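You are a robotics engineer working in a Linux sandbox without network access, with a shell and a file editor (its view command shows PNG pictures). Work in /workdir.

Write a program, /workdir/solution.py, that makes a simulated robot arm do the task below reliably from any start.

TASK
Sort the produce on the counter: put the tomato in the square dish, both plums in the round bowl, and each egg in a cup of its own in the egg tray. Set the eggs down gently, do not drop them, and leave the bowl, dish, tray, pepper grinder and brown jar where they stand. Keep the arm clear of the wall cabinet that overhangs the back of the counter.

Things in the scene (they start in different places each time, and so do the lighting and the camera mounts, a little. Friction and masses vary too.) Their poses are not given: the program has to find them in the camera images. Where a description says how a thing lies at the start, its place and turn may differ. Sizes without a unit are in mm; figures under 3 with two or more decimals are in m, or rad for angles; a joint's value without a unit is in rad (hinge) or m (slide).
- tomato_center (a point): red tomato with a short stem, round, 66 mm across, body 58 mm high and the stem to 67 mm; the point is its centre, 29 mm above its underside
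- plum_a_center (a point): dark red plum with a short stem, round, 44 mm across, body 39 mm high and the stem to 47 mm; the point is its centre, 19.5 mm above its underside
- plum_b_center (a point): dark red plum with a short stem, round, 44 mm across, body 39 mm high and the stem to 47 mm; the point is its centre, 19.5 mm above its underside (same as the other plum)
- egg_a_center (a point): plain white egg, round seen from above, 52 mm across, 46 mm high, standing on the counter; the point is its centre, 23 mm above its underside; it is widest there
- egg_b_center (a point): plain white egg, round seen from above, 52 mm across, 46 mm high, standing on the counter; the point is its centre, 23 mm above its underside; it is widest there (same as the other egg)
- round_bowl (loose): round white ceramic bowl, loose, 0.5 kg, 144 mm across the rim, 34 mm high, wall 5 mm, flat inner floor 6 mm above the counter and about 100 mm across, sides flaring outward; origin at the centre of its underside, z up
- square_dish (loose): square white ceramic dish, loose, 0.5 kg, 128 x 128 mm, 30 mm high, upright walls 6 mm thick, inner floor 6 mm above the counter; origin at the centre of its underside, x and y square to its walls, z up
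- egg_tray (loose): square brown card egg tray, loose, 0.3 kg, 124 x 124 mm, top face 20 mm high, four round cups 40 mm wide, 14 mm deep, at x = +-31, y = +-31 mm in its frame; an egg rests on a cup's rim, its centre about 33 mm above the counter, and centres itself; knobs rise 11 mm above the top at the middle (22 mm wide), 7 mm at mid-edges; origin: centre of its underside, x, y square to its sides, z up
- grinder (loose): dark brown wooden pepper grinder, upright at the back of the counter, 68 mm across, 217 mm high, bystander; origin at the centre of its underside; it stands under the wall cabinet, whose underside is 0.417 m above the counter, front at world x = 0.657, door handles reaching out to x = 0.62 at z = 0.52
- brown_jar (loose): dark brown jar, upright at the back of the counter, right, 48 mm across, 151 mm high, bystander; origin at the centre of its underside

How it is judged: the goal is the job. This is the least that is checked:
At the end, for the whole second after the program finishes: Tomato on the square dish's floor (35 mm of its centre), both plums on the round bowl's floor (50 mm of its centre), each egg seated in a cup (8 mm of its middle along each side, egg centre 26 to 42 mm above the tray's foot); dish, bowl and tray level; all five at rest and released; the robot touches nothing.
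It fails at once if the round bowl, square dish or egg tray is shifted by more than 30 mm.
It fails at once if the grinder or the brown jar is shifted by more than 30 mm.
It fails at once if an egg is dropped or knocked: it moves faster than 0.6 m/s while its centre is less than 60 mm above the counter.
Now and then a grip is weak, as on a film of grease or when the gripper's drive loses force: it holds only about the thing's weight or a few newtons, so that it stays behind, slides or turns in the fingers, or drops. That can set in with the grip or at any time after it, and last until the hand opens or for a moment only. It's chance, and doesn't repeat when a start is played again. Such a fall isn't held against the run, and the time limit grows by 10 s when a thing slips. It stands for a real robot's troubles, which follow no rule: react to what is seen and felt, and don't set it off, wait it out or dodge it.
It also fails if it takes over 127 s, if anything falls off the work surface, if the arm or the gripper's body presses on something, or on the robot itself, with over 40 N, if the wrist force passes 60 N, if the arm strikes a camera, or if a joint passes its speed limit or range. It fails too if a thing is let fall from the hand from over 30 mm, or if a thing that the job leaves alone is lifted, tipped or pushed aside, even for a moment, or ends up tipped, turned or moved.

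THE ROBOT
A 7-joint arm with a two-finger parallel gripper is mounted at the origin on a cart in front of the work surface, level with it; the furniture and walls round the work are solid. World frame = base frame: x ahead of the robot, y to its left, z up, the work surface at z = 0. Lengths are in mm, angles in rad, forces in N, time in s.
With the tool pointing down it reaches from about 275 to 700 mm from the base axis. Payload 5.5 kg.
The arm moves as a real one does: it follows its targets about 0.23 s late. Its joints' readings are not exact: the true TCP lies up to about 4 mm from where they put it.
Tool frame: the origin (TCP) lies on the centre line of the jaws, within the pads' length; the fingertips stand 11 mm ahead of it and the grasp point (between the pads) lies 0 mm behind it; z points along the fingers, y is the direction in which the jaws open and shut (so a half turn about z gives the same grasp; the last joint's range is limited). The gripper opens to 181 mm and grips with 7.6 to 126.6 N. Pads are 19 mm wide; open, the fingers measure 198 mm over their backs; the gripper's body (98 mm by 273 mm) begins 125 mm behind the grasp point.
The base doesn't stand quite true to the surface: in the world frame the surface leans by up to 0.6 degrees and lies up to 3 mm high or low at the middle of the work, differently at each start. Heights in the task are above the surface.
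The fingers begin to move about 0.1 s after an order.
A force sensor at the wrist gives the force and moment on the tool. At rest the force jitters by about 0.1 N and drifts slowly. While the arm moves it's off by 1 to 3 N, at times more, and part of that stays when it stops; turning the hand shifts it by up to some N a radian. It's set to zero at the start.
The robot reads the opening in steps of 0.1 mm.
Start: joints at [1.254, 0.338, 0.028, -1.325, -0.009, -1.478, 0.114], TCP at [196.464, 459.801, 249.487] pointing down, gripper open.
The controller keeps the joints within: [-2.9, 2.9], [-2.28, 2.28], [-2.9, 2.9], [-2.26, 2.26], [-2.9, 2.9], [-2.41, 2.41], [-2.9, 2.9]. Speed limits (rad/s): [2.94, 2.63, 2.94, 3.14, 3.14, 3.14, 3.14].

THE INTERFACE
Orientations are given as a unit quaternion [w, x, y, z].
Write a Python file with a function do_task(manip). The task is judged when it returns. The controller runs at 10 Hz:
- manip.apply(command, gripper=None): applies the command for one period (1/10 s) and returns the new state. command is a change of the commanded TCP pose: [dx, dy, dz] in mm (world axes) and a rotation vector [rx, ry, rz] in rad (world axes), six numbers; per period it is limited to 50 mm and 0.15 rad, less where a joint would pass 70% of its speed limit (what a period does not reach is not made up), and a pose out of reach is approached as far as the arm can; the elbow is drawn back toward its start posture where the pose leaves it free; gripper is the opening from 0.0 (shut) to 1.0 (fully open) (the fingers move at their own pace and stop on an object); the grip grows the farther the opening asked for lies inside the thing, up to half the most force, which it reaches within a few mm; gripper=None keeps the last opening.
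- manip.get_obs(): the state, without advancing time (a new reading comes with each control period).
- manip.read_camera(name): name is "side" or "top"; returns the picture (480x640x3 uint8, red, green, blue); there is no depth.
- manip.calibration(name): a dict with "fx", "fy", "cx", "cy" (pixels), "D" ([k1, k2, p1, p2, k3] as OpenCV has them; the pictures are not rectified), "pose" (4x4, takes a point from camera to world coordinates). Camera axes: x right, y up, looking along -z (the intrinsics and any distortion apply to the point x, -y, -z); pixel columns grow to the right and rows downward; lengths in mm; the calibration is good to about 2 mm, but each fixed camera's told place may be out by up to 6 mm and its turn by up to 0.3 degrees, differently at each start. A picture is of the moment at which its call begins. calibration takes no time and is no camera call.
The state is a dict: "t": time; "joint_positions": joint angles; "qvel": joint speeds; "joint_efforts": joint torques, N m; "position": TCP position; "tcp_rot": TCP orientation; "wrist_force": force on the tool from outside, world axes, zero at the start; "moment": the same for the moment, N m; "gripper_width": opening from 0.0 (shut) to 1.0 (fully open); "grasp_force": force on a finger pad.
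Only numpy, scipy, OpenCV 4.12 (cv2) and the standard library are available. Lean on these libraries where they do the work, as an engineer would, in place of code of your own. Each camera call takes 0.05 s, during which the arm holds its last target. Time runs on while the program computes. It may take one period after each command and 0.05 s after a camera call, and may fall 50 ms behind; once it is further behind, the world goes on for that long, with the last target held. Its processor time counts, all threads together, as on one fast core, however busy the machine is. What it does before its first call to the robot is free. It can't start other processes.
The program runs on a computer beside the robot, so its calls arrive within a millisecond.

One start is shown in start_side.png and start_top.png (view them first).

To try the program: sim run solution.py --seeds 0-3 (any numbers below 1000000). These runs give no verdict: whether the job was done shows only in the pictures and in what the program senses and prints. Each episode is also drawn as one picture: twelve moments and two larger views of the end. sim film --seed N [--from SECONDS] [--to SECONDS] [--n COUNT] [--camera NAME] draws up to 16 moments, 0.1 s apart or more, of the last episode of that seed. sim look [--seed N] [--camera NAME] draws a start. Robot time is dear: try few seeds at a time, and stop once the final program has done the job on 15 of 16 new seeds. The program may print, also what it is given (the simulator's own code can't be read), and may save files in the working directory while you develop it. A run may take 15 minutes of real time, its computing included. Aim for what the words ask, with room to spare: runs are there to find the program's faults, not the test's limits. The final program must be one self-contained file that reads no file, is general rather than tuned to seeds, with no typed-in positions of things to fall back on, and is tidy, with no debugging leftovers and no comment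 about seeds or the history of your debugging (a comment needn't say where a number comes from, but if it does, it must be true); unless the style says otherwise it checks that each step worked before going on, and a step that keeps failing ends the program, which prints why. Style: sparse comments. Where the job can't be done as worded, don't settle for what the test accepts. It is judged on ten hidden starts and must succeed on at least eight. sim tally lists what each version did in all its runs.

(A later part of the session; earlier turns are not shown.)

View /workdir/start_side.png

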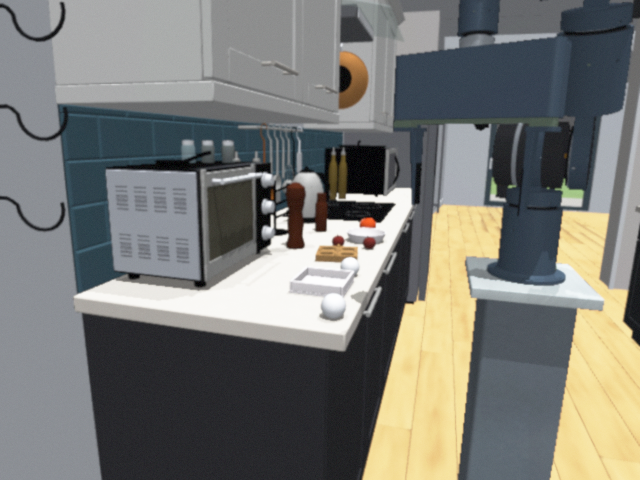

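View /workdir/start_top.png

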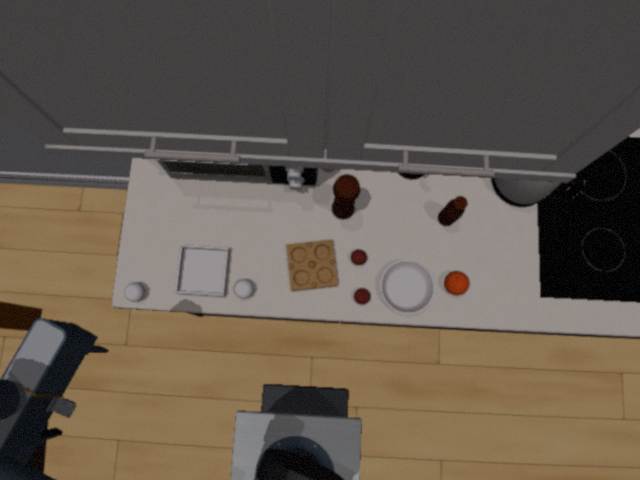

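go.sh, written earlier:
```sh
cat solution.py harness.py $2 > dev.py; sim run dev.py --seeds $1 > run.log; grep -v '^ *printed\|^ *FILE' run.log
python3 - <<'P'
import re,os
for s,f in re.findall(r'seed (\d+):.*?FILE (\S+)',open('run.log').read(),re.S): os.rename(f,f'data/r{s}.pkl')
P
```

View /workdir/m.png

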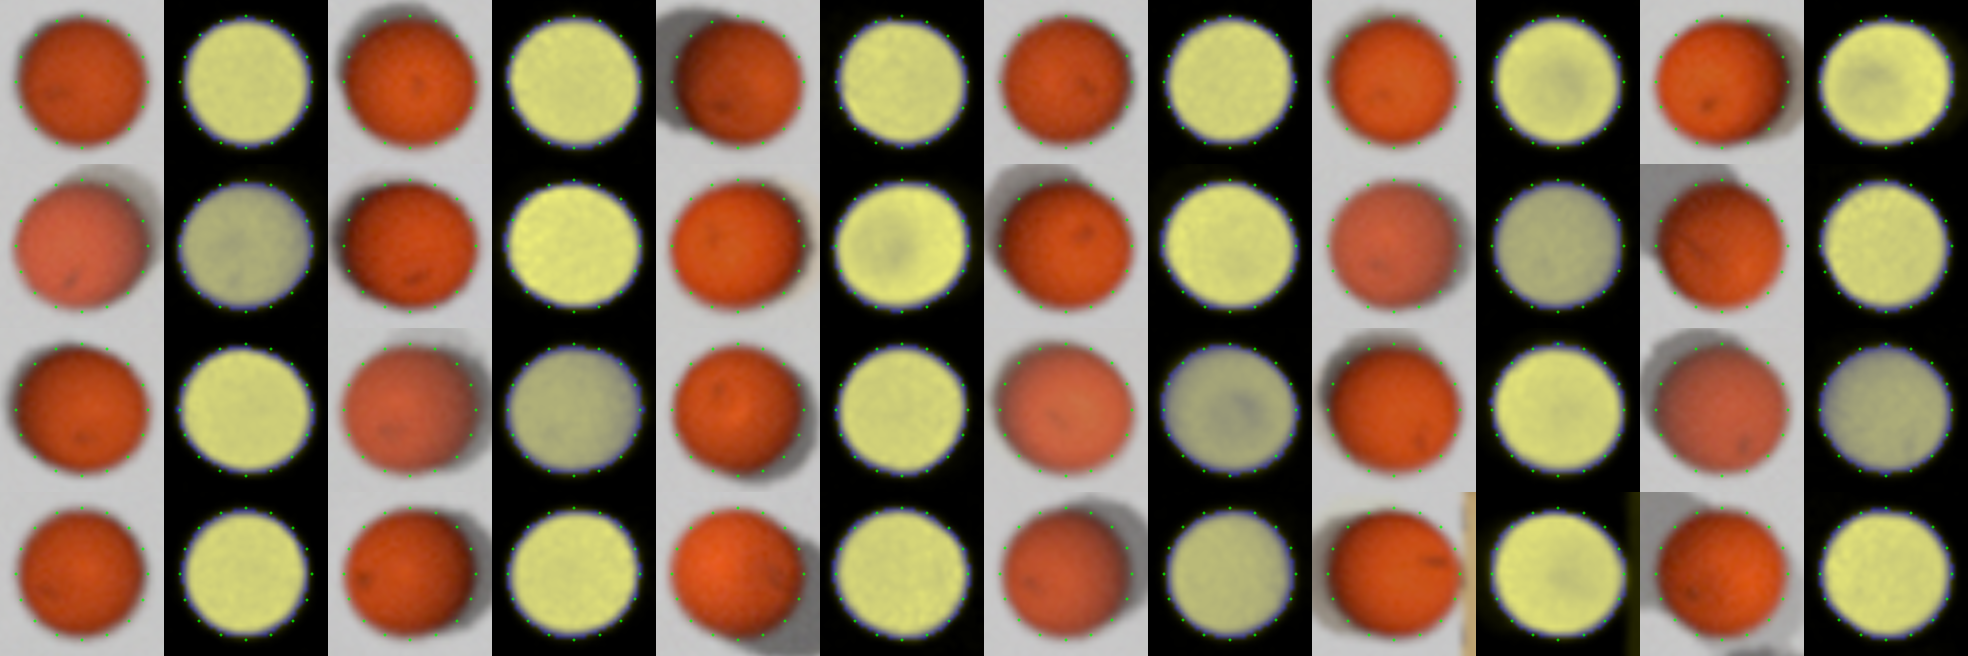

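```bash
cd /workdir; python3 - <<'E'
import pickle
from solution import *
np.set_printoptions(precision=1,suppress=True,linewidth=200)
for s in range(1,12):
    d=pickle.load(open(f'data/r{s}.pkl','rb'));cam=Camera(d['cal']);V=[View(cam,[v[1]]) for v in d['views']];m=PLAN[...,0]<620
    F=[v.red_fruit(m)+v.eggs(m) for v in V]
    print(s,*[f.kind[0]+str([round(float(x),1) for x in [min([norm(g.xy-f.xy) for g in G]+[99]) for G in F[1:]] if x<20]) for f in F[0]],' | placed:',*[f.kind[0]+str([round(float(x),1) for x in [min([norm(g.xy-f.xy) for g in G]+[99]) for G in F[3:-1]] if x<20]) for f in F[-1][:1]])
E
```

```text
1 t[4.3, 4.3] p[0.3, 0.3, 0.1, 0.1, 0.3, 0.3, 0.2] p[0.5] e[1.4, 0.1, 0.2, 0.2] e[2.2, 2.3, 2.3, 2.2, 2.3, 1.8]  | placed: t[0.1, 0.1, 0.3, 0.1]
2 t[2.2, 1.8] p[0.0, 0.0, 0.1, 0.0] p[0.2, 0.3, 0.2, 0.3, 0.2] e[0.3, 0.3, 0.3, 0.3, 0.3] e[0.9, 0.8]  | placed: t[0.0, 0.1, 0.1, 0.0]
3 t[5.0, 10.3] p[0.3, 0.3, 0.3, 0.3, 0.3] p[0.3, 0.3] e[2.1, 2.2, 2.2, 2.1] e[2.8, 2.9, 2.9, 3.0]  | placed: t[0.1, 0.0, 0.1, 0.1]
4 t[1.5, 1.5] p[0.5, 0.4, 0.4, 0.5, 0.4, 0.5] p[0.2, 0.2, 0.1, 0.1, 1.4] e[0.9, 0.9] e[2.0, 2.0, 2.1, 2.0, 2.0, 2.0]  | placed: t[0.0, 0.0, 0.0, 0.0, 0.0]
5 t[3.9] p[0.6, 0.6, 0.6, 0.6, 0.6, 0.6] p[0.4, 0.3, 0.5] e[0.8, 1.0, 0.8] e[0.5, 0.4, 0.5, 0.5]  | placed: t[0.0, 0.0, 0.1, 0.0]
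6 t[5.2, 5.1] p[0.3, 0.1, 0.3, 0.3, 0.2] p[0.5, 0.5, 0.7] e[0.7, 0.8, 0.6, 0.8, 0.8] e[0.6, 0.6]  | placed: t[0.0, 0.0, 0.0, 0.0]
7 t[4.5, 4.6] p[0.4, 0.2, 0.3, 0.3] p[0.2, 0.2, 0.2, 0.2, 0.2, 0.2] e[0.7, 0.6, 0.7, 0.7, 0.7] e[1.3]  | placed: t[0.0, 0.0, 0.1]
8 t[1.6] p[1.2, 1.3] p[0.4, 0.3, 0.4, 0.3, 0.1, 0.3] e[0.4, 0.1, 0.4, 0.4, 0.6] e[0.9, 1.6, 1.5, 1.4, 1.5, 1.6, 1.6]  | placed: t[0.1, 0.1, 0.1, 0.1, 0.1]
9 t[2.7, 2.6, 5.0] p[0.1, 0.1, 0.3, 0.2, 0.4] p[0.0, 0.2, 0.2, 0.2, 0.1, 0.2, 0.2] e[3.3, 3.2, 3.2, 3.3, 3.3, 3.3] e[1.6]  | placed: t[0.0, 0.0, 0.1, 0.0]
10 t[4.3, 7.4] p[0.7, 0.7, 0.7, 0.7, 0.8] p[0.0, 0.1, 0.1] e[0.4, 0.4, 0.4, 0.4] e[0.4, 0.4]  | placed: t[0.0, 0.0, 0.0, 0.0]
11 t[4.6, 4.6] p[0.6, 0.6, 0.6] p[0.2, 0.3, 0.4, 0.1, 0.4] e[0.4, 0.4, 10.0, 10.2, 10.1] e[0.8, 0.8, 0.9]  | placed: t[0.0, 0.0, 0.1, 0.1]
```

```bash
cd /workdir; cat > e11.py <<'E'
import pickle
from solution import *
d=pickle.load(open(f'data/r11.pkl','rb'));cam=Camera(d['cal']);T=[];K=6
for t,im,o in d['views'][:6]:
    v=View(cam,[im]);a=cv2.resize(np.clip(v.image*200,0,255).astype('u1'),None,fx=K,fy=K,interpolation=cv2.INTER_CUBIC)
    px=lambda p:np.round((((p-PLAN_ORIGIN)/CELL+.5)*K-.5)[...,::-1]).astype(int)
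    f0=v.egg_centre
    def f(g): r=f0(g);print(t,g,(r-g).round(1));return r
    v.egg_centre=f
    for e in v.eggs(PLAN[...,0]<620):
        for p in px(e.xy+26*directions(16)):cv2.circle(a,tuple(p),2,(0,255,0),-1)
    T.append(cv2.getRectSubPix(a,(320,320),tuple(px(np.array([542,-127])).astype(float))))
cv2.imwrite('m.png',np.hstack(T)[...,::-1])
E
python3 e11.py
```

View /workdir/m.png

```text
  0.0 [ 544. -126.] [-3.1 -2.2]
  0.0 [506. 460.] [-1.7 -2.6]
  3.7 [ 544. -126.] [-3.5 -2.2]
  3.7 [594. 282.] [0. 0.]
 13.1 [ 544. -126.] [-3.5 -2.1]
 13.1 [506. 460.] [-1.8 -1.8]
 35.0 [ 544. -126.] [ 6.8 -1.1]
 35.0 [506. 460.] [-1.8 -1.8]
 50.0 [ 544. -126.] [ 7.  -0.9]
 50.0 [506. 460.] [-1.7 -1.7]
 65.4 [ 544. -126.] [ 7. -1.]
```

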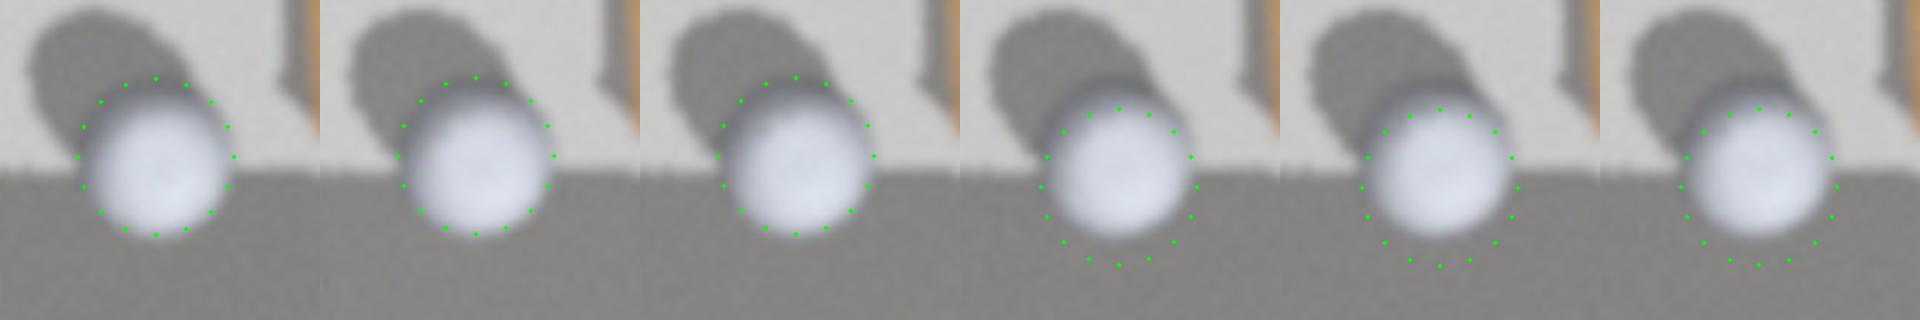

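```bash
cd /workdir; python3 - <<'E'
s=open('solution.py').read()
def rep(a,b):
    global s
    assert s.count(a)==1,a
    s=s.replace(a,b)
rep('''np.outer(slant, slant)
''','''np.outer(slant, slant)
        backdrop = sample(self.grey, guess + (radius + 9) * points / norm(points).clip(1)[:, None])
''')
rep("1 - egg, shadow * (1 - egg)])","(1 - egg) * np.array([u ** 0, shadow, backdrop * (1 - shadow)])])")
rep("if norm(shift) < 9","if norm(shift) < 8")
rep('''for thing in fixtures])
        self.find_produce(view)
''','''for thing in fixtures])
''')
rep('''        if self.missing():
            self.look()
''','''        self.look()
''')
open('solution.py','w').write(s)
E
cat > te.py <<'E'
import pickle,sys,os
from common import load
from solution import *
T=[];K=4
px=lambda p:np.round((((p-PLAN_ORIGIN)/CELL+.5)*K-.5)[...,::-1]).astype(int)
for s in range(24):
    if 0<s<12: d=pickle.load(open(f'data/r{s}.pkl','rb'));cam=Camera(d['cal']);V=[View(cam,[v[1]]) for v in d['views'][:1]+d['views'][3:]]
    else: d=load(s);cam=Camera(d['top_cal']);V=[View(cam,d['top'])]+[View(cam,[i]) for i in d['top']]
    F=[v.eggs(PLAN[...,0]<620) for v in V];v=V[0];sh=[];f0=v.egg_centre
    v.egg_centre=lambda g:(sh.append(round(float(norm(f0(g)-g)),1)),g)[1];v.eggs(PLAN[...,0]<620)
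    print(s,sh,*[[round(float(x),1) for x in [min([norm(g.xy-f.xy) for g in G]+[99]) for G in F[1:]] if x<20] for f in F[0]])
    a=cv2.resize(np.clip(v.image*200,0,255).astype('u1'),None,fx=K,fy=K,interpolation=cv2.INTER_CUBIC)
    for f in F[0]:
        for p in px(f.xy+26*directions(16)):cv2.circle(a,tuple(p),1,(0,200,0),-1)
        T.append(cv2.getRectSubPix(a,(150,150),tuple(px(f.xy).astype(float))))
cv2.imwrite('m.png',np.vstack([np.hstack(T[i:i+12]) for i in range(0,48,12)])[...,::-1])
E
python3 te.py
```

View /workdir/m.png

```text
0 [1.4, 1.0] [1.7, 0.8, 0.8, 0.4] [2.3, 0.5, 1.3, 1.1]
1 [1.1, 1.1] [0.2, 0.1] [2.2, 2.2, 2.3, 1.7]
2 [0.6, 1.1] [0.5, 0.4, 0.3, 0.4] [0.9]
3 [2.0, 1.6] [2.3, 2.2] [2.9, 2.9, 3.0]
4 [1.8, 1.2] [0.9] [2.1, 2.1, 2.1, 2.1, 2.1]
5 [0.5, 0.7] [0.8] [0.4, 0.4, 0.4]
6 [1.2, 2.2] [0.7, 0.6, 0.8, 0.7] [0.6]
7 [0.8, 1.3] [0.7, 0.7, 0.7] []
8 [0.5, 1.0] [0.4, 0.4, 0.6] [1.5, 1.4, 1.5, 1.5, 1.5]
9 [0.6, 1.6] [3.2, 3.3, 3.3, 3.3] []
10 [0.2, 2.4] [0.4, 0.4, 0.4] [0.4]
11 [3.1, 3.1] [0.6, 0.6, 0.7] [0.8, 0.9]
12 [0.5, 1.1] [1.6, 0.9, 0.1, 1.8] [1.2, 0.9, 0.5, 1.9]
13 [1.9, 1.7] [0.5, 1.1, 0.6, 0.5] [1.2, 0.6, 1.5, 0.1]
14 [0.9, 0.6] [1.0, 0.8, 0.9, 0.8] [0.5, 0.7, 0.3, 1.4]
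15 [0.9, 1.4] [1.9, 0.2, 1.4, 1.3] [1.9, 0.8, 0.9, 0.5]
16 [0.4, 1.0] [1.1, 0.6, 0.9, 0.4] [0.9, 1.4, 0.9, 1.9]
17 [0.9, 0.7] [0.6, 0.5, 0.3, 0.5] [1.1, 0.6, 1.1, 0.9]
18 [0.4, 0.4] [2.2, 0.7, 1.3, 2.1] [1.6, 1.6, 0.6, 1.8]
19 [0.6, 1.5] [1.2, 0.6, 0.3, 0.6] [0.7, 0.5, 0.3, 0.8]
20 [0.5, 4.3] [2.3, 1.4, 0.8, 2.6] [10.5, 1.7, 1.6, 0.9]
21 [2.4, 2.4] [1.1, 0.5, 1.3, 0.7] [1.2, 0.9, 1.5, 2.1]
22 [0.4, 0.5] [1.2, 0.4, 2.2, 0.3] [1.0, 1.0, 0.6, 0.9]
23 [1.3, 4.7] [1.7, 0.3, 1.0, 0.5] [0.7, 0.6, 0.2, 1.2]
```

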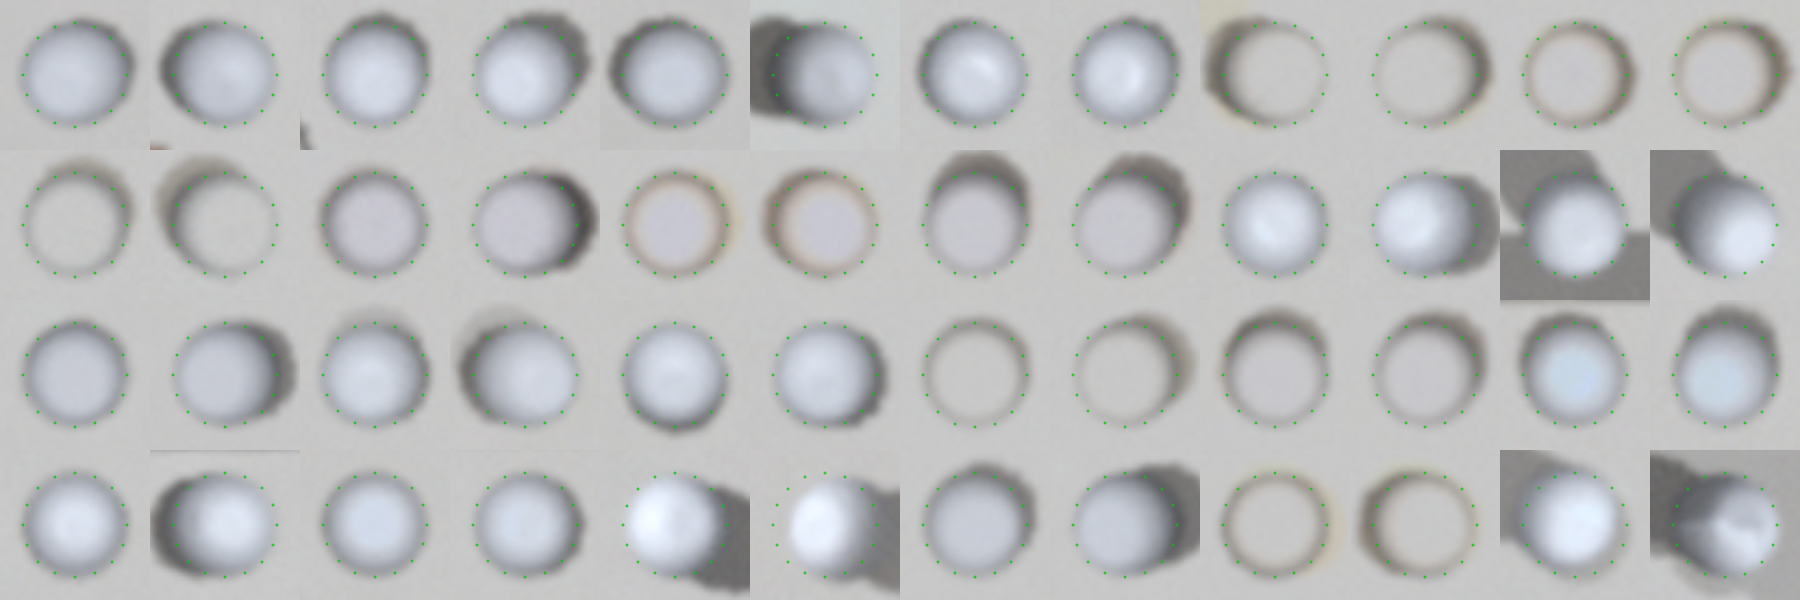

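```bash
cd /workdir; python3 - <<'E'
s=open('solution.py').read()
def rep(a,b):
    global s
    assert s.count(a)==1,a
    s=s.replace(a,b)
rep("PLAN[near] - guess, self.image[near]","PLAN[near] - guess, np.column_stack([self.image[near].mean(1), 6 * self.warmth[near]])")
rep('''        fits = [least_squares(misfit, np.r_[0.1, 0.1, k * dark_side, radius], max_nfev=15, ftol=1e-4) for k in (5, 16)]
''','''        fits = [least_squares(misfit, np.r_[egg * dark_side, shadow * dark_side, radius], max_nfev=15, ftol=1e-4)
                for egg, shadow in ((0, 5), (0, 16), (5, 25))]
''')
open('solution.py','w').write(s)
E
python3 te.py
```

View /workdir/m.png

```text
0 [1.6, 1.0] [1.4, 0.8, 0.9, 0.5] [2.2, 0.4, 1.2, 1.1]
1 [1.0, 1.5] [0.2, 0.1] [2.1, 2.0, 2.2, 1.5]
2 [0.5, 1.6] [0.5, 0.4, 0.3, 0.4] [0.8]
3 [1.9, 1.5] [2.3, 2.3] [3.2, 3.4, 3.2]
4 [4.4, 3.9] [2.1] [2.2, 2.2, 2.2, 2.2, 2.2]
5 [0.2, 0.7] [0.8] [0.7, 0.8, 0.9]
6 [1.3, 2.5] [0.8, 0.7, 0.8, 0.8] [0.6]
7 [0.7, 2.0] [0.6, 0.6, 0.6] []
8 [0.9, 2.1] [0.3, 0.2, 0.8] [1.9, 1.7, 1.9, 1.8, 1.8]
9 [1.0, 2.1] [3.3, 3.4, 3.3, 3.4] []
10 [0.2, 2.8] [0.4, 0.4, 0.4] [0.4]
11 [2.9, 2.5] [0.4, 0.4, 0.5] [0.8, 0.7]
12 [0.5, 1.4] [1.6, 0.9, 0.1, 1.8] [1.2, 0.9, 0.5, 1.9]
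13 [1.6, 2.0] [0.6, 1.1, 0.5, 0.4] [1.3, 0.4, 1.5, 0.2]
14 [0.9, 0.3] [0.9, 0.6, 0.9, 0.7] [0.5, 0.6, 0.2, 1.3]
15 [0.7, 1.2] [1.8, 0.3, 1.4, 1.3] [1.6, 0.6, 1.0, 0.5]
16 [0.3, 1.2] [1.2, 0.6, 0.8, 0.5] [1.0, 1.5, 0.9, 1.9]
17 [1.2, 0.6] [0.4, 0.3, 0.2, 0.5] [1.3, 0.7, 1.1, 0.5]
18 [0.3, 1.6] [2.3, 0.9, 1.2, 2.1] [1.6, 1.5, 0.6, 2.7]
19 [0.5, 1.6] [1.1, 0.3, 0.4, 0.5] [0.7, 0.5, 0.2, 0.8]
20 [1.4, 4.7] [1.7, 0.7, 0.6, 1.7] [0.2, 0.6, 0.6, 1.6]
21 [2.0, 3.0] [1.2, 0.5, 1.3, 0.7] [1.3, 1.2, 1.3, 1.9]
22 [0.2, 1.4] [1.3, 0.4, 1.7, 0.3] [1.1, 0.4, 0.6, 0.6]
23 [1.8, 4.2] [1.6, 0.6, 1.2, 0.6] [1.1, 0.6, 0.3, 1.0]
```

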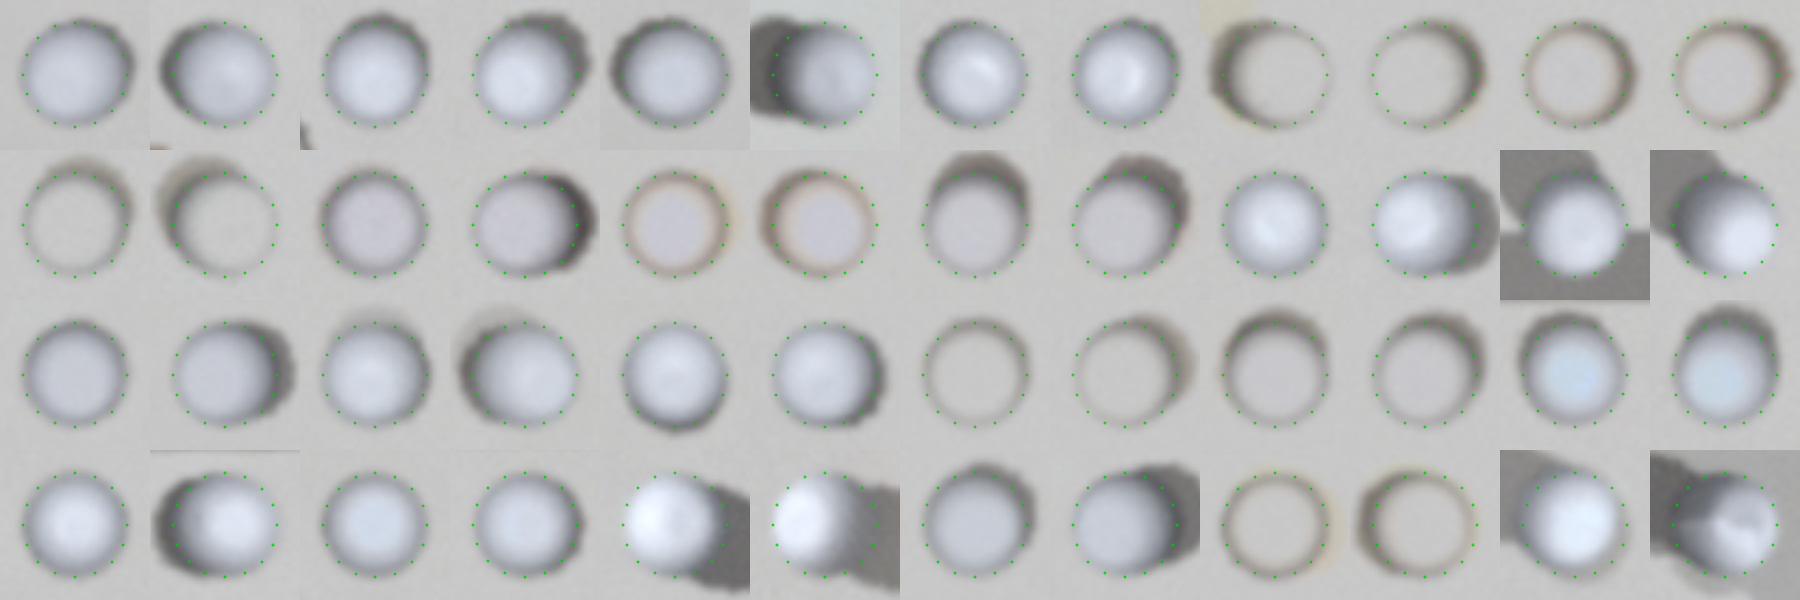

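```bash
cd /workdir; sed -i 's/6 \* self.warmth\[near\]/3 * self.warmth[near]/' solution.py; python3 te.py | grep -E '^(4|11|20|23) '
cat > inject.py <<'E'

_I={'n':0,'done':set()}
_ap=_M.apply
def _apply(s,c,g=None):
    if _C and _L['log']:
        m=_C['m'];o=_L['log'][-1][2];f=(o['position'][1]-m.pick[1])/(m.drop[1]-m.pick[1])
        if o['grasp_force']>4 and f>.55 and abs(m.drop[1]-m.pick[1])>200 and m.item.kind not in _I['done'] and len(_I['done'])<2:
            _I['done'].add(m.item.kind);_I['n']=3;print(_t(),'INJECT',m.item.kind,o['position'])
    if _I['n']: _I['n']-=1; g=g+5/181
    return _ap(s,c,g)
_M.apply=_apply
E
bash go.sh 20-23 inject.py;  python3 ends.py 20 21 22 23
```

```text
4 [2.0, 1.3] [1.0] [2.1, 2.1, 2.1, 2.1, 2.1]
11 [3.0, 2.9] [0.5, 0.5, 0.6] [0.8, 0.8]
20 [1.0, 5.6] [2.0, 1.0, 0.6, 2.1] [0.4, 0.9, 0.9, 1.0]
23 [1.4, 4.5] [1.7, 0.4, 1.1, 0.5] [0.8, 0.6, 0.2, 1.1]
seed 20: ran (122.97 s, 2.22 s of it while the program computed)
  peaks (forces smoothed over 0.04 s; joint_speed as a share of its limit): {'wrist_N': 22.44, 'joint_speed': 0.45}
      9.4 cal [600. 360.] [-4.2 -9.8] 0.6
     17.0 cal [ 590. -400.] [-3.6 -5.5] 5.6
    egg: the grip does not feel firm
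     29.5 INJECT egg [ 475.5 -229.8   94.5]
    egg: it slipped from the fingers
     19.0 egg [ 467.3 -465.2   26.    -0.1    0.1] -> [478.8 -44.1  37.   -0.1   0.1] room 92 9 c 17 w 49.2 F 2 w 48.9 F 33 err [ 54.5 -75.3] 
     42.1 INJECT tomato [471.4  36.8  93.6]
    tomato: it slipped from the fingers
     32.6 tomato [444.6 456.6  27.    0.5   0.1] -> [ 489.6 -275.2   33.     0.5    0.1] room 92 20 c 2 w 63.6 F 22 err [ -5.6 290.3] 
     45.5 tomato [484.   15.1  38.    0.    0. ] -> [ 489.6 -275.2   33.     0.5    0.1] room 12 20 c 13 w 61.0 F 41 touch -1.4 err [4.8 3.1] 
     60.8 plum [ 578.9 -131.    19.5    0.     0.2] -> [501.9 267.7  25.5   0.    0.3] room 16 9 c 22 w 41.3 F 28 touch -0.3 err [ 3.5 -2.1] 
     76.8 egg [519.7 109.8  26.    1.4   0.1] -> [484.4  17.7  37.3   1.4   0.1] room 53 10 c 18 w 49.8 F 28 touch 1.1 err [ 0.2 -1.3] 
     91.1 egg [ 532.2 -122.9   26.    -0.9    0.4] -> [540.6 -49.6  37.    0.    0.2] room 18 10 c 30 w 49.0 F 22 touch 3.6 err [-0.4 -2.4] 
    105.2 plum [482.4 -98.9  19.5   1.4   0. ] -> [553.9 267.7  25.5   0.    0.1] room 13 8 c 39 w 41.1 F 25 touch 0.6 err [0.9 0.9] 
    All five are seen in their places.
seed 21: ran (95.15 s, 1.45 s of it while the program computed)
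  peaks (forces smoothed over 0.04 s; joint_speed as a share of its limit): {'wrist_N': 20.06, 'joint_speed': 0.52}
      9.1 cal [580. 390.] [3.4 4.3] 2.1
     16.5 cal [ 600. -270.] [0.4 5.6] 5.1
     18.3 tomato [ 499.9 -177.3   27.     0.     0.1] -> [513.3 -24.5  33.    0.7   0. ] room 30 21 c 2 w 62.8 F 29 touch -0.4 err [-1.5 -0.9] 
     33.0 egg [488.1 129.2  26.    0.    0.2] -> [558.8 238.8  37.    0.    0.2] room 48 10 c 17 w 49.7 F 26 touch 0.2 err [0.8 1. ] 
     56.2 INJECT plum [467.    7.1 113.5]
    plum: it slipped from the fingers
     46.5 plum [491.  440.7  19.5   0.    0. ] -> [ 445.8 -319.1   25.5    0.     0. ] room 71 8 c 19 w 41.8 F 29 err [127.5 164.2] ['plum']
     60.4 plum [ 573.3 -154.9   19.5    0.     0.2] -> [ 445.8 -319.1   25.5    0.     0.3] room 23 9 c 19 w 41.0 F 17 touch -1.5 err [-0.5 -6.2] ['plum']
     87.8 INJECT egg [500.  -43.5 120.1]
    egg: it slipped from the fingers
     77.3 egg [ 493.8 -486.2   26.     1.4    0.1] -> [502.7 306.2  37.3   1.4   0.1] room 81 10 c 18 w 48.7 F 26 err [ 56.9 -66.4] ['plum', 'egg']
    Stopped: cannot find: plum, egg.
seed 22: ran (107.59 s, 1.59 s of it while the program computed)
  peaks (forces smoothed over 0.04 s; joint_speed as a share of its limit): {'wrist_N': 14.03, 'joint_speed': 0.47}
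      4.3 RESYNC [ 0.8 -1.2  0.3]
      7.0 RESYNC [-0.6  2.   0.1]
     10.7 cal [610. 300.] [-3.5 -5. ] -0.3
     18.4 cal [ 620. -280.] [-7.2 -1.9] 1.7
     24.8 RESYNC [-0.5 -0.7 -0.3]
     28.6 INJECT egg [ 488.8 -246.9   79.7]
    egg: it slipped from the fingers
     20.3 egg [442.1 -92.7  26.    0.    0.3] -> [ 527.1 -365.    37.     0.     0.3] room 38 10 c 17 w 48.8 F 32 err [-53.6  67.8] 
     32.2 tomato [470.2 466.5  27.    0.    0. ] -> [489.9 327.8  33.    0.8   0. ] room 33 22 c 2 w 62.1 F 38 touch -0.1 err [0.7 0.5] 
     47.3 egg [496.9 214.3  26.   -0.9   0.1] -> [ 527.1 -365.    37.     0.     0.2] room 21 9 c 22 w 49.5 F 40 touch 1.6 err [ 0.9 -0.7] 
     73.6 INJECT plum [ 508.5 -190.4   94.6]
    plum: it slipped from the fingers
     64.6 plum [ 499.  -469.4   19.5    0.     0.2] -> [510.7  14.5  25.5   0.    0.3] room 44 9 c 19 w 40.2 F 39 err [  50.3 -116.7] 
     76.8 plum [ 509.7 -148.4   19.5    0.     0.1] -> [510.7  14.5  25.5   0.    0.1] room 22 9 c 19 w 40.2 F 38 touch -0.0 err [ 0.6 -0.7] 
     91.3 plum [ 561.1 -102.2   19.5   -0.7    0.1] -> [562.7  14.5  25.5   0.    0.1] room 21 8 c 26 w 41.0 F 31 touch -0.8 err [-0.4 -2.7] 
    All five are seen in their places.
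seed 23: ran (103.62 s, 1.77 s of it while the program computed)
  peaks (forces smoothed over 0.04 s; joint_speed as a share of its limit): {'wrist_N': 16.43, 'joint_speed': 0.67}
      8.7 cal [620. 390.] [-0.6 -7.2] 3.1
     12.0 RESYNC [0.7 6.6 0.1]
     16.2 cal [ 570. -210.] [-4.6 -2.8] 5.8
     17.9 tomato [ 485.5 -192.4   27.    -0.7    0.2] -> [ 551.9 -321.1   33.    -0.7    0.2] room 30 21 c 4 w 63.0 F 35 touch 0.6 err [ 1.7 -0.9] 
     31.7 egg [ 564.7 -130.6   26.     0.1    0.2] -> [547.   56.1  37.    0.1   0.1] room 58 10 c 17 w 48.7 F 27 touch 2.7 err [-0.4  0.2] 
     45.2 plum [443.5 178.8  19.5   0.    0. ] -> [507.7 300.9  25.5   0.    0. ] room 50 8 c 19 w 41.9 F 32 touch -0.2 err [1.3 0.4] 
     67.9 INJECT egg [482.1 173.9 103.4]
    egg: it slipped from the fingers
     58.8 egg [454.7 436.   26.   -1.3   0.1] -> [499.9 -17.8  37.3  -1.3   0.1] room 69 10 c 17 w 49.5 F 8 err [47.4 74.5] 
    egg: no touch was felt on setting it down
     72.0 egg [500.2 137.3  26.   -1.3   0.1] -> [499.9 -17.8  37.3  -1.3   0.1] room 47 10 c 17 w 48.5 F 24 touch None err [0.7 1. ] 
     97.2 INJECT plum [507.7  -5.5  98.1]
    plum: it slipped from the fingers
     87.8 plum [ 444.2 -417.9   19.5    0.     0. ] -> [559.7 300.9  25.5   0.    0.1] room 41 8 c 24 w 41.6 F 25 err [-50.5   0.5] ['plum']
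    Stopped: cannot find: plum.
seed 20 drawn, picture: /workdir/pics/film_41_20.png
seed 21 drawn, picture: /workdir/pics/film_41_21.png
seed 22 drawn, picture: /workdir/pics/film_41_22.png
seed 23 drawn, picture: /workdir/pics/film_41_23.png
4 run
20 wrist x max 591 at t=15.1 [1.59 1.45 2.3  0.13 2.28 0.93 1.35]
21 wrist x max 594 at t=14.7 [1.54 1.42 2.31 0.11 2.22 0.93 0.74]
22 wrist x max 596 at t=16.3 [1.63 1.46 2.25 0.11 2.29 0.93 1.47]
23 wrist x max 588 at t=14.8 [1.64 1.41 2.35 0.12 2.13 0.93 0.66]
```

```bash
cd /workdir; python3 - <<'E'
import pickle
from solution import *
T=[]
for s,ks in ((21,(-5,-1)),(22,(-1,)),(23,(-2,-1)),(20,(-1,))):
    d=pickle.load(open(f'data/r{s}.pkl','rb'))
    for k in ks: T.append(cv2.resize(d['views'][k][1][140:],None,fx=1.5,fy=1.5,interpolation=cv2.INTER_CUBIC))
cv2.imwrite('m.png',np.vstack([np.hstack(T[i:i+2]) for i in (0,2,4)])[...,::-1])
E
sim film --seed 21 --from 56.1 --to 58.3 --n 12 --camera side; sim film --seed 23 --from 97.1 --to 99.3 --n 12 --camera side
```

View /workdir/m.png

```text
picture: /workdir/pics/part_0_21.png
picture: /workdir/pics/part_1_23.png
```

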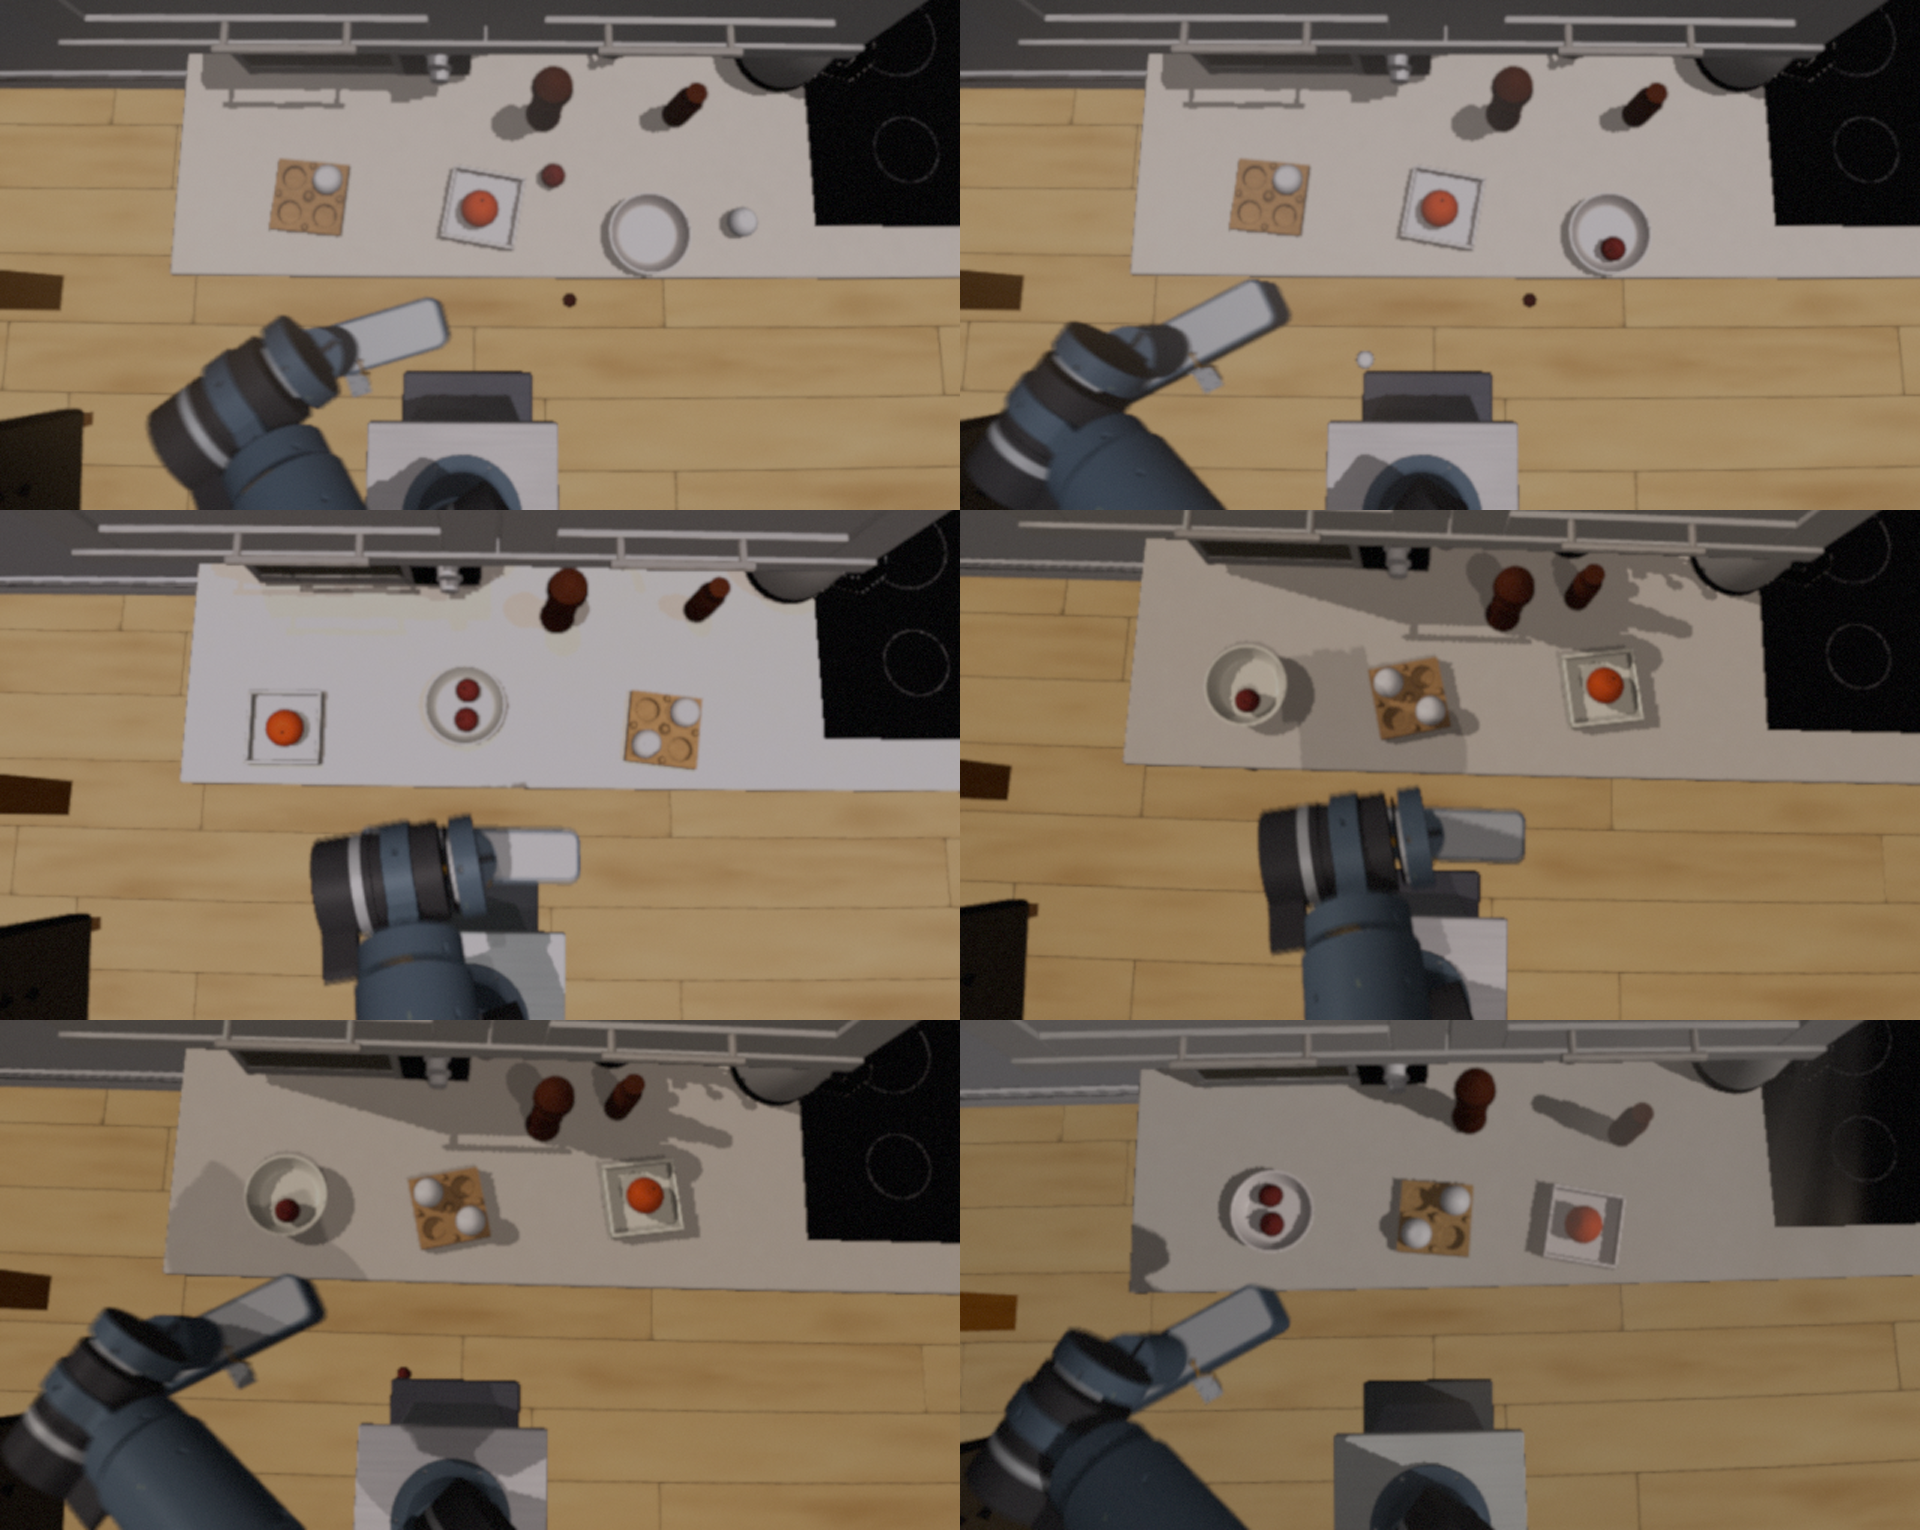

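```bash
cd /workdir; python3 - <<'E'
s=open('solution.py').read()
def rep(a,b):
    global s
    assert s.count(a)==1,a
    s=s.replace(a,b)
a=s.index("    def route(self");b=s.index("@dataclass\nclass Transfer")
s=s[:a]+'''    def routes(self, start, goal, bows):
        """Paths from start to goal, bowed along x, that keep the gripper's body clear."""
        s = np.linspace(0, 1, 41)
        for bow in bows:
            poses = start + (s - 0.1 * np.sin(2 * np.pi * s))[:, None] * (goal - start)
            poses[:, 0] += bow * np.sin(np.pi * s)
            poses[:, :2] *= np.maximum(1, 285 / norm(poses[:, :2]))[:, None]
            poses[:, 4] = np.maximum(poses[:, 4], least_lean(poses[:, :2]))
            room = self.body_clearance(poses)
            if room.min() >= min(30, room[0] - 2, room[-1] - 2):
                yield poses

    def route(self, start, goal):
        for poses in self.routes(start, goal, range(0, -201, -20)):
            return poses
        raise Failure("no clear way past the grinder and the jar")

    def carry_route(self, move):
        """A low path that, where it can, passes behind other produce and away from the counter's edge."""
        item = move.item
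        hang = move.pick[2] - item.base
        start, goal = with_z(move.pick, hang + 45), with_z(move.drop, hang + 45)
        rest = [p for p in self.produce if p is not item]
        lane = max(LANE_X, start[0] + 10, goal[0] + 10)

        def gap(poses, thing):
            return norm(poses[:, :2] - thing.xy) - RADIUS[thing.kind] - RADIUS[item.kind]

        def risk(poses):
            exposure = 0.25 + ((lane - poses[:, 0]) / 150) ** 2 + sum(2.0 * (gap(poses, p) < 5) for p in rest)
            return exposure[1:] @ norm(np.diff(poses[:, :2], axis=0))

        detours = [poses for poses in self.routes(start, goal, range(20, 141, 20))
                   if poses[:, 0].max() < lane and all(gap(poses, t).min() > 30 for t in self.tall)]
        poses = min([self.route(start, goal), *detours], key=risk)
        tops = [p.base + HEIGHT[p.kind] for p in rest if gap(poses, p).min() < 20]
        poses[:, 2] = max(tops + [34]) + 15 + hang
        return poses


'''+s[b:]
rep("        self.produce = []\n\n    def others","        self.tall = [self.fixtures[\"grinder\"], self.fixtures[\"jar\"]]\n        self.produce = []\n\n    def others")
rep('''        tall = [self.fixtures["grinder"], self.fixtures["jar"]]
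        return np.minimum(clearance(tall,''','''        return np.minimum(clearance(self.tall,''')
rep("APPLIANCE_X = 715.0\n","APPLIANCE_X = 715.0\nLANE_X = 595.0\n")
rep('''def with_z(pose, z):
    return np.r_[pose[:2], z, pose[3:]]


''','')
rep("def orientation(pose):",'''def with_z(pose, z):
    return np.r_[pose[:2], z, pose[3:]]


def orientation(pose):''')
rep("(300, -280)","(320, -330)");rep("y - 120:y + 121","y - 100:y + 101")
a=s.index("    def carry_out(");b=s.index("    def run(")
s=s[:a]+'''    def pick(self, move):
        arm, diameter = self.arm, 2 * RADIUS[move.item.kind]
        arm.opening = opening = diameter + 2 * jaw_gap(move.pick_room)
        self.travel(with_z(move.pick, TRAVEL_Z))
        z, tight = move.pick[2], move.pick_room < 11
        if not arm.move_z(z + 35 * tight, 90, arm.feeler(7)) or (tight and arm.touch_down(z, z) is not None):
            arm.step(with_z(arm.pose, arm.height + 5))
            raise Mishap("the fingers met something on the way down")
        arm.settle()
        for _ in range(2):
            if arm.grip(diameter):
                return
            print(f"{move.item.kind}: the grip does not feel firm")
            arm.release(opening)
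        raise Mishap("it could not be gripped")

    def carry(self, route, speed):
        arm = self.arm
        while not arm.follow(np.vstack([arm.pose, route]), speed, arm.is_empty):
            arm.wait(3)
            if arm.is_empty():
                arm.release(arm.width + 15)
                raise Mishap("it slipped from the fingers")
            route = route[norm(route - arm.pose).argmin():]

    def deliver(self, move):
        arm, item, xy = self.arm, move.item, move.drop[:2]
        diameter = 2 * RADIUS[item.kind]
        route = self.scene.carry_route(move)
        seat = self.scene.rest_height(xy) + move.pick[2] - item.base
        self.pick(move)
        self.carry(route[:1], 90)
        self.carry(route[1:], 220)
        self.carry(with_z(move.drop, seat + 12)[None], 70)
        arm.settle(3)
        # A weakly held item slides up unfelt, so stop before the fingertips can land.
        tip_drop = move.drop[2] - tool_points(move.drop[None], finger_points(diameter))[..., 2].min()
        arm.touch_down(seat + 5, max(seat - 5, self.scene.ground(xy) + tip_drop + 2.5), arm.is_empty)
        arm.release(diameter + 2 * min(jaw_gap(move.drop_room), 6))

'''+s[b:]
rep('''            trouble = self.carry_out(move)
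            if trouble:
                print(f"{kind}: {trouble}")
''','''            try:
                self.deliver(move)
            except Mishap as mishap:
                print(f"{kind}: {mishap}")
''')
rep('''@dataclass(eq=False)''','''class Mishap(Exception):
    """One transfer went wrong and can be tried again."""


@dataclass(eq=False)''')
open('solution.py','w').write(s)
E
sed -i "s/'carry_out'/'deliver'/" harness.py; bash go.sh 21 inject.py; bash go.sh 23 inject.py; bash go.sh 15-16; python3 ends.py 21 23 15 16; python3 moved.py 21 23 15 16
```

View /workdir/m.png

```text
seed 21: ran (107.32 s, 1.62 s of it while the program computed)
  peaks (forces smoothed over 0.04 s; joint_speed as a share of its limit): {'wrist_N': 13.07, 'joint_speed': 0.46}
      9.1 cal [580. 390.] [4. 4.] 2.1
     16.7 cal [ 610. -330.] [-0.1  5.6] 5.6
     18.6 tomato [ 499.9 -177.2   27.     0.     0.1] -> [513.2 -24.4  33.    0.7   0. ] room 30 21 c 2 w 62.8 F 29 touch -0.6 err [-0.9 -0.8] 
     33.0 egg [487.8 129.4  26.    0.    0.2] -> [558.4 239.   37.    0.    0.2] room 48 10 c 17 w 49.7 F 26 touch 0.2 err [0.8 0.7] 
     56.1 INJECT plum [586.8  14.5 111.1]
    plum: it slipped from the fingers
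     46.5 plum [490.3 441.2  19.5   0.    0. ] -> [ 446.  -319.    25.5    0.     0. ] room 71 8 c 19 w 42.4 F 9 err [127.3 164.3] ['plum']
     60.7 plum [ 573.2 -154.7   19.5    0.     0.2] -> [ 446.  -319.    25.5    0.     0.3] room 23 9 c 19 w 40.8 F 30 touch 0.1 err [2.6 1.2] ['plum']
     87.8 INJECT egg [500.  -30.3 120.4]
    egg: it slipped from the fingers
     77.4 egg [ 494.2 -486.2   26.     1.4    0.1] -> [502.2 306.4  37.3   1.4   0.1] room 82 10 c 18 w 48.7 F 26 err [ 56.8 -66.4] ['plum']
    egg: the fingers met something on the way down
     93.6 egg [ 715.  -100.8   29.    -0.5    0.8] -> [496.6 244.7  37.7  -0.1   0.3] room -28 10 c 729 touch -3.8 err [62.5 -4.6] ['plum', 'egg']
    Stopped: cannot find: plum, egg.
seed 21 drawn, picture: /workdir/pics/film_42_21.png
1 run
seed 23: ran (119.48 s, 1.93 s of it while the program computed)
  peaks (forces smoothed over 0.04 s; joint_speed as a share of its limit): {'wrist_N': 41.06, 'joint_speed': 0.42}
      8.7 cal [620. 390.] [-0.6 -7.4] 3.1
     16.2 cal [ 620. -430.] [-6.7 -2.8] 7.6
     18.3 tomato [ 485.8 -191.3   27.    -0.7    0.2] -> [ 552.4 -319.5   33.    -0.7    0.2] room 30 20 c 4 w 63.0 F 33 touch 0.2 err [ 3.5 -0.5] 
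     32.6 egg [ 565.  -129.5   26.     0.1    0.2] -> [547.3  56.9  37.    0.1   0.1] room 58 10 c 17 w 48.7 F 26 touch 3.2 err [-0.5  0.1] 
     46.1 plum [443.5 179.5  19.5   0.    0. ] -> [507.7 301.3  25.5   0.    0. ] room 50 8 c 19 w 41.9 F 32 touch 0.2 err [2.  1.3] 
     68.9 INJECT egg [482.9 171.7 104.2]
    egg: it slipped from the fingers
     59.9 egg [454.7 436.   26.   -1.3   0.1] -> [500.1 -17.   37.3  -1.3   0.1] room 69 10 c 17 w 49.1 F 37 err [47.2 74.5] 
     73.0 egg [491.9 111.3  26.   -1.3   0.1] -> [500.1 -17.   37.3  -1.3   0.1] room 23 10 c 17 w 49.8 F 29 touch -0.1 err [0.8 2.3] 
     98.5 INJECT plum [568.6  -5.3 115. ]
    plum: it slipped from the fingers
     89.0 plum [ 444.6 -415.9   19.5    0.     0. ] -> [559.7 301.3  25.5   0.    0.1] room 41 8 c 25 w 41.6 F 24 err [-50.1   1.3] 
    101.8 plum [717.7  46.3  19.5   0.    0.5] -> [559.7 301.3  25.5   0.    0.3] room 111 8 c 34 w 40.9 F 35 touch -0.3 err [-3.4 -3.7] 
    All five are seen in their places.
seed 23 drawn, picture: /workdir/pics/film_43_23.png
1 run
seed 15: ran (99.08 s, 1.63 s of it while the program computed)
  peaks (forces smoothed over 0.04 s; joint_speed as a share of its limit): {'wrist_N': 17.27, 'joint_speed': 0.42}
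      9.0 cal [600. 320.] [-3.7 -0.4] 2.1
     18.0 cal [ 620. -370.] [-6.3  4.5] -2.8
     20.0 egg [ 556.9 -171.8   26.     1.2    0.2] -> [ 483.6 -254.8   39.2    1.4    0.1] room 38 13 c 18 w 49.8 F 28 touch None err [ 0.8 -0.8] 
     35.3 plum [ 459.5 -173.6   19.5    0.8    0. ] -> [502.4 -32.6  25.5   0.    0. ] room 21 8 c 20 w 41.5 F 10 touch -0.4 err [-0.  -1.6] 
     50.0 tomato [508.  463.5  27.   -0.7   0. ] -> [488.2 261.7  33.   -0.7   0. ] room 98 21 c 1 w 62.2 F 36 touch -0.4 err [1.1 0.2] 
     65.7 egg [511.   85.2  26.    0.5   0.2] -> [ 540.7 -321.3   37.     0.     0.2] room 22 9 c 21 w 49.3 F 26 touch 2.1 err [ 1.5 -1.1] 
     81.3 plum [ 485.6 -412.6   19.5    0.     0.3] -> [450.4 -32.6  25.5   0.    0.3] room 33 9 c 22 w 41.7 F 26 touch -0.4 err [-3.4 -0.2] 
    All five are seen in their places.
seed 16: ran (101.12 s, 1.57 s of it while the program computed)
  peaks (forces smoothed over 0.04 s; joint_speed as a share of its limit): {'wrist_N': 24.28, 'joint_speed': 0.5}
      8.8 cal [590. 390.] [-5.8 -8.3] 3.1
     16.1 cal [ 580. -340.] [-9.2 -4.7] 6.2
     17.9 tomato [507.  397.6  27.   -0.8   0. ] -> [502.5   2.7  33.   -0.8   0. ] room 40 21 c 2 w 62.2 F 37 touch -0.3 err [0.7 1.1] 
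     34.7 egg [523.9 114.5  26.   -1.4   0.1] -> [494.1 291.6  37.3  -1.4   0.1] room 33 10 c 19 w 49.1 F 37 touch 1.2 err [1.2 1.5] 
    plum: the grip does not feel firm
     50.5 plum [ 563.5 -144.8   19.5    0.     0.3] -> [ 462.6 -245.6   25.5    0.     0.3] room 21 9 c 19 w 41.7 F 1 w 41.3 F 30 touch None err [5.1 1.2] 
     68.2 egg [ 478.2 -123.1   26.     0.9    0.1] -> [564.7 239.6  37.3   0.3   0.2] room 23 9 c 21 w 49.0 F 34 touch 2.7 err [1.1 0.9] 
     84.0 plum [ 471.8 -418.1   19.5    0.     0.1] -> [ 514.6 -245.6   25.5    0.     0.1] room 70 8 c 32 w 41.6 F 24 touch 0.1 err [-0.3  0.9] 
    All five are seen in their places.
seed 15 drawn, picture: /workdir/pics/film_45_15.png
seed 16 drawn, picture: /workdir/pics/film_45_16.png
2 run
21 wrist x max 595 at t=14.9 [1.54 1.42 2.31 0.11 2.26 0.93 0.74]
23 wrist x max 591 at t=14.8 [1.64 1.41 2.35 0.15 2.39 0.93 0.66]
15 wrist x max 594 at t=14.5 [1.6  1.39 2.26 0.12 2.32 0.93 0.96]
16 wrist x max 592 at t=14.3 [1.56 1.42 2.32 0.14 2.2  0.93 0.77]
21 0.0/0.0° 0.0/0.0° 0.4/0.0° 0.5/0.1° 0.5/0.1° 0.4/0.0° 0.4/0.0° 0.4/-0.4° 0.5/-0.4° 0.5/-0.4° 0.5/-0.4° dish 0.0 bowl 0.0
23 0.2/-0.0° 0.4/-0.1° 0.3/0.1° 0.3/0.1° 0.4/-0.1° 0.4/0.1° 0.4/-0.0° 0.4/0.0° dish 1.0 bowl 0.0
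15 0.1/0.1° 0.1/-0.0° 0.2/0.2° 0.1/0.0° 0.3/0.1° 0.3/0.1° dish 0.0 bowl 0.0
16 0.0/0.0° 0.0/0.0° 0.2/-0.1° 0.2/-0.1° 0.2/-0.0° 0.2/-0.0° dish 0.0 bowl 0.0
```

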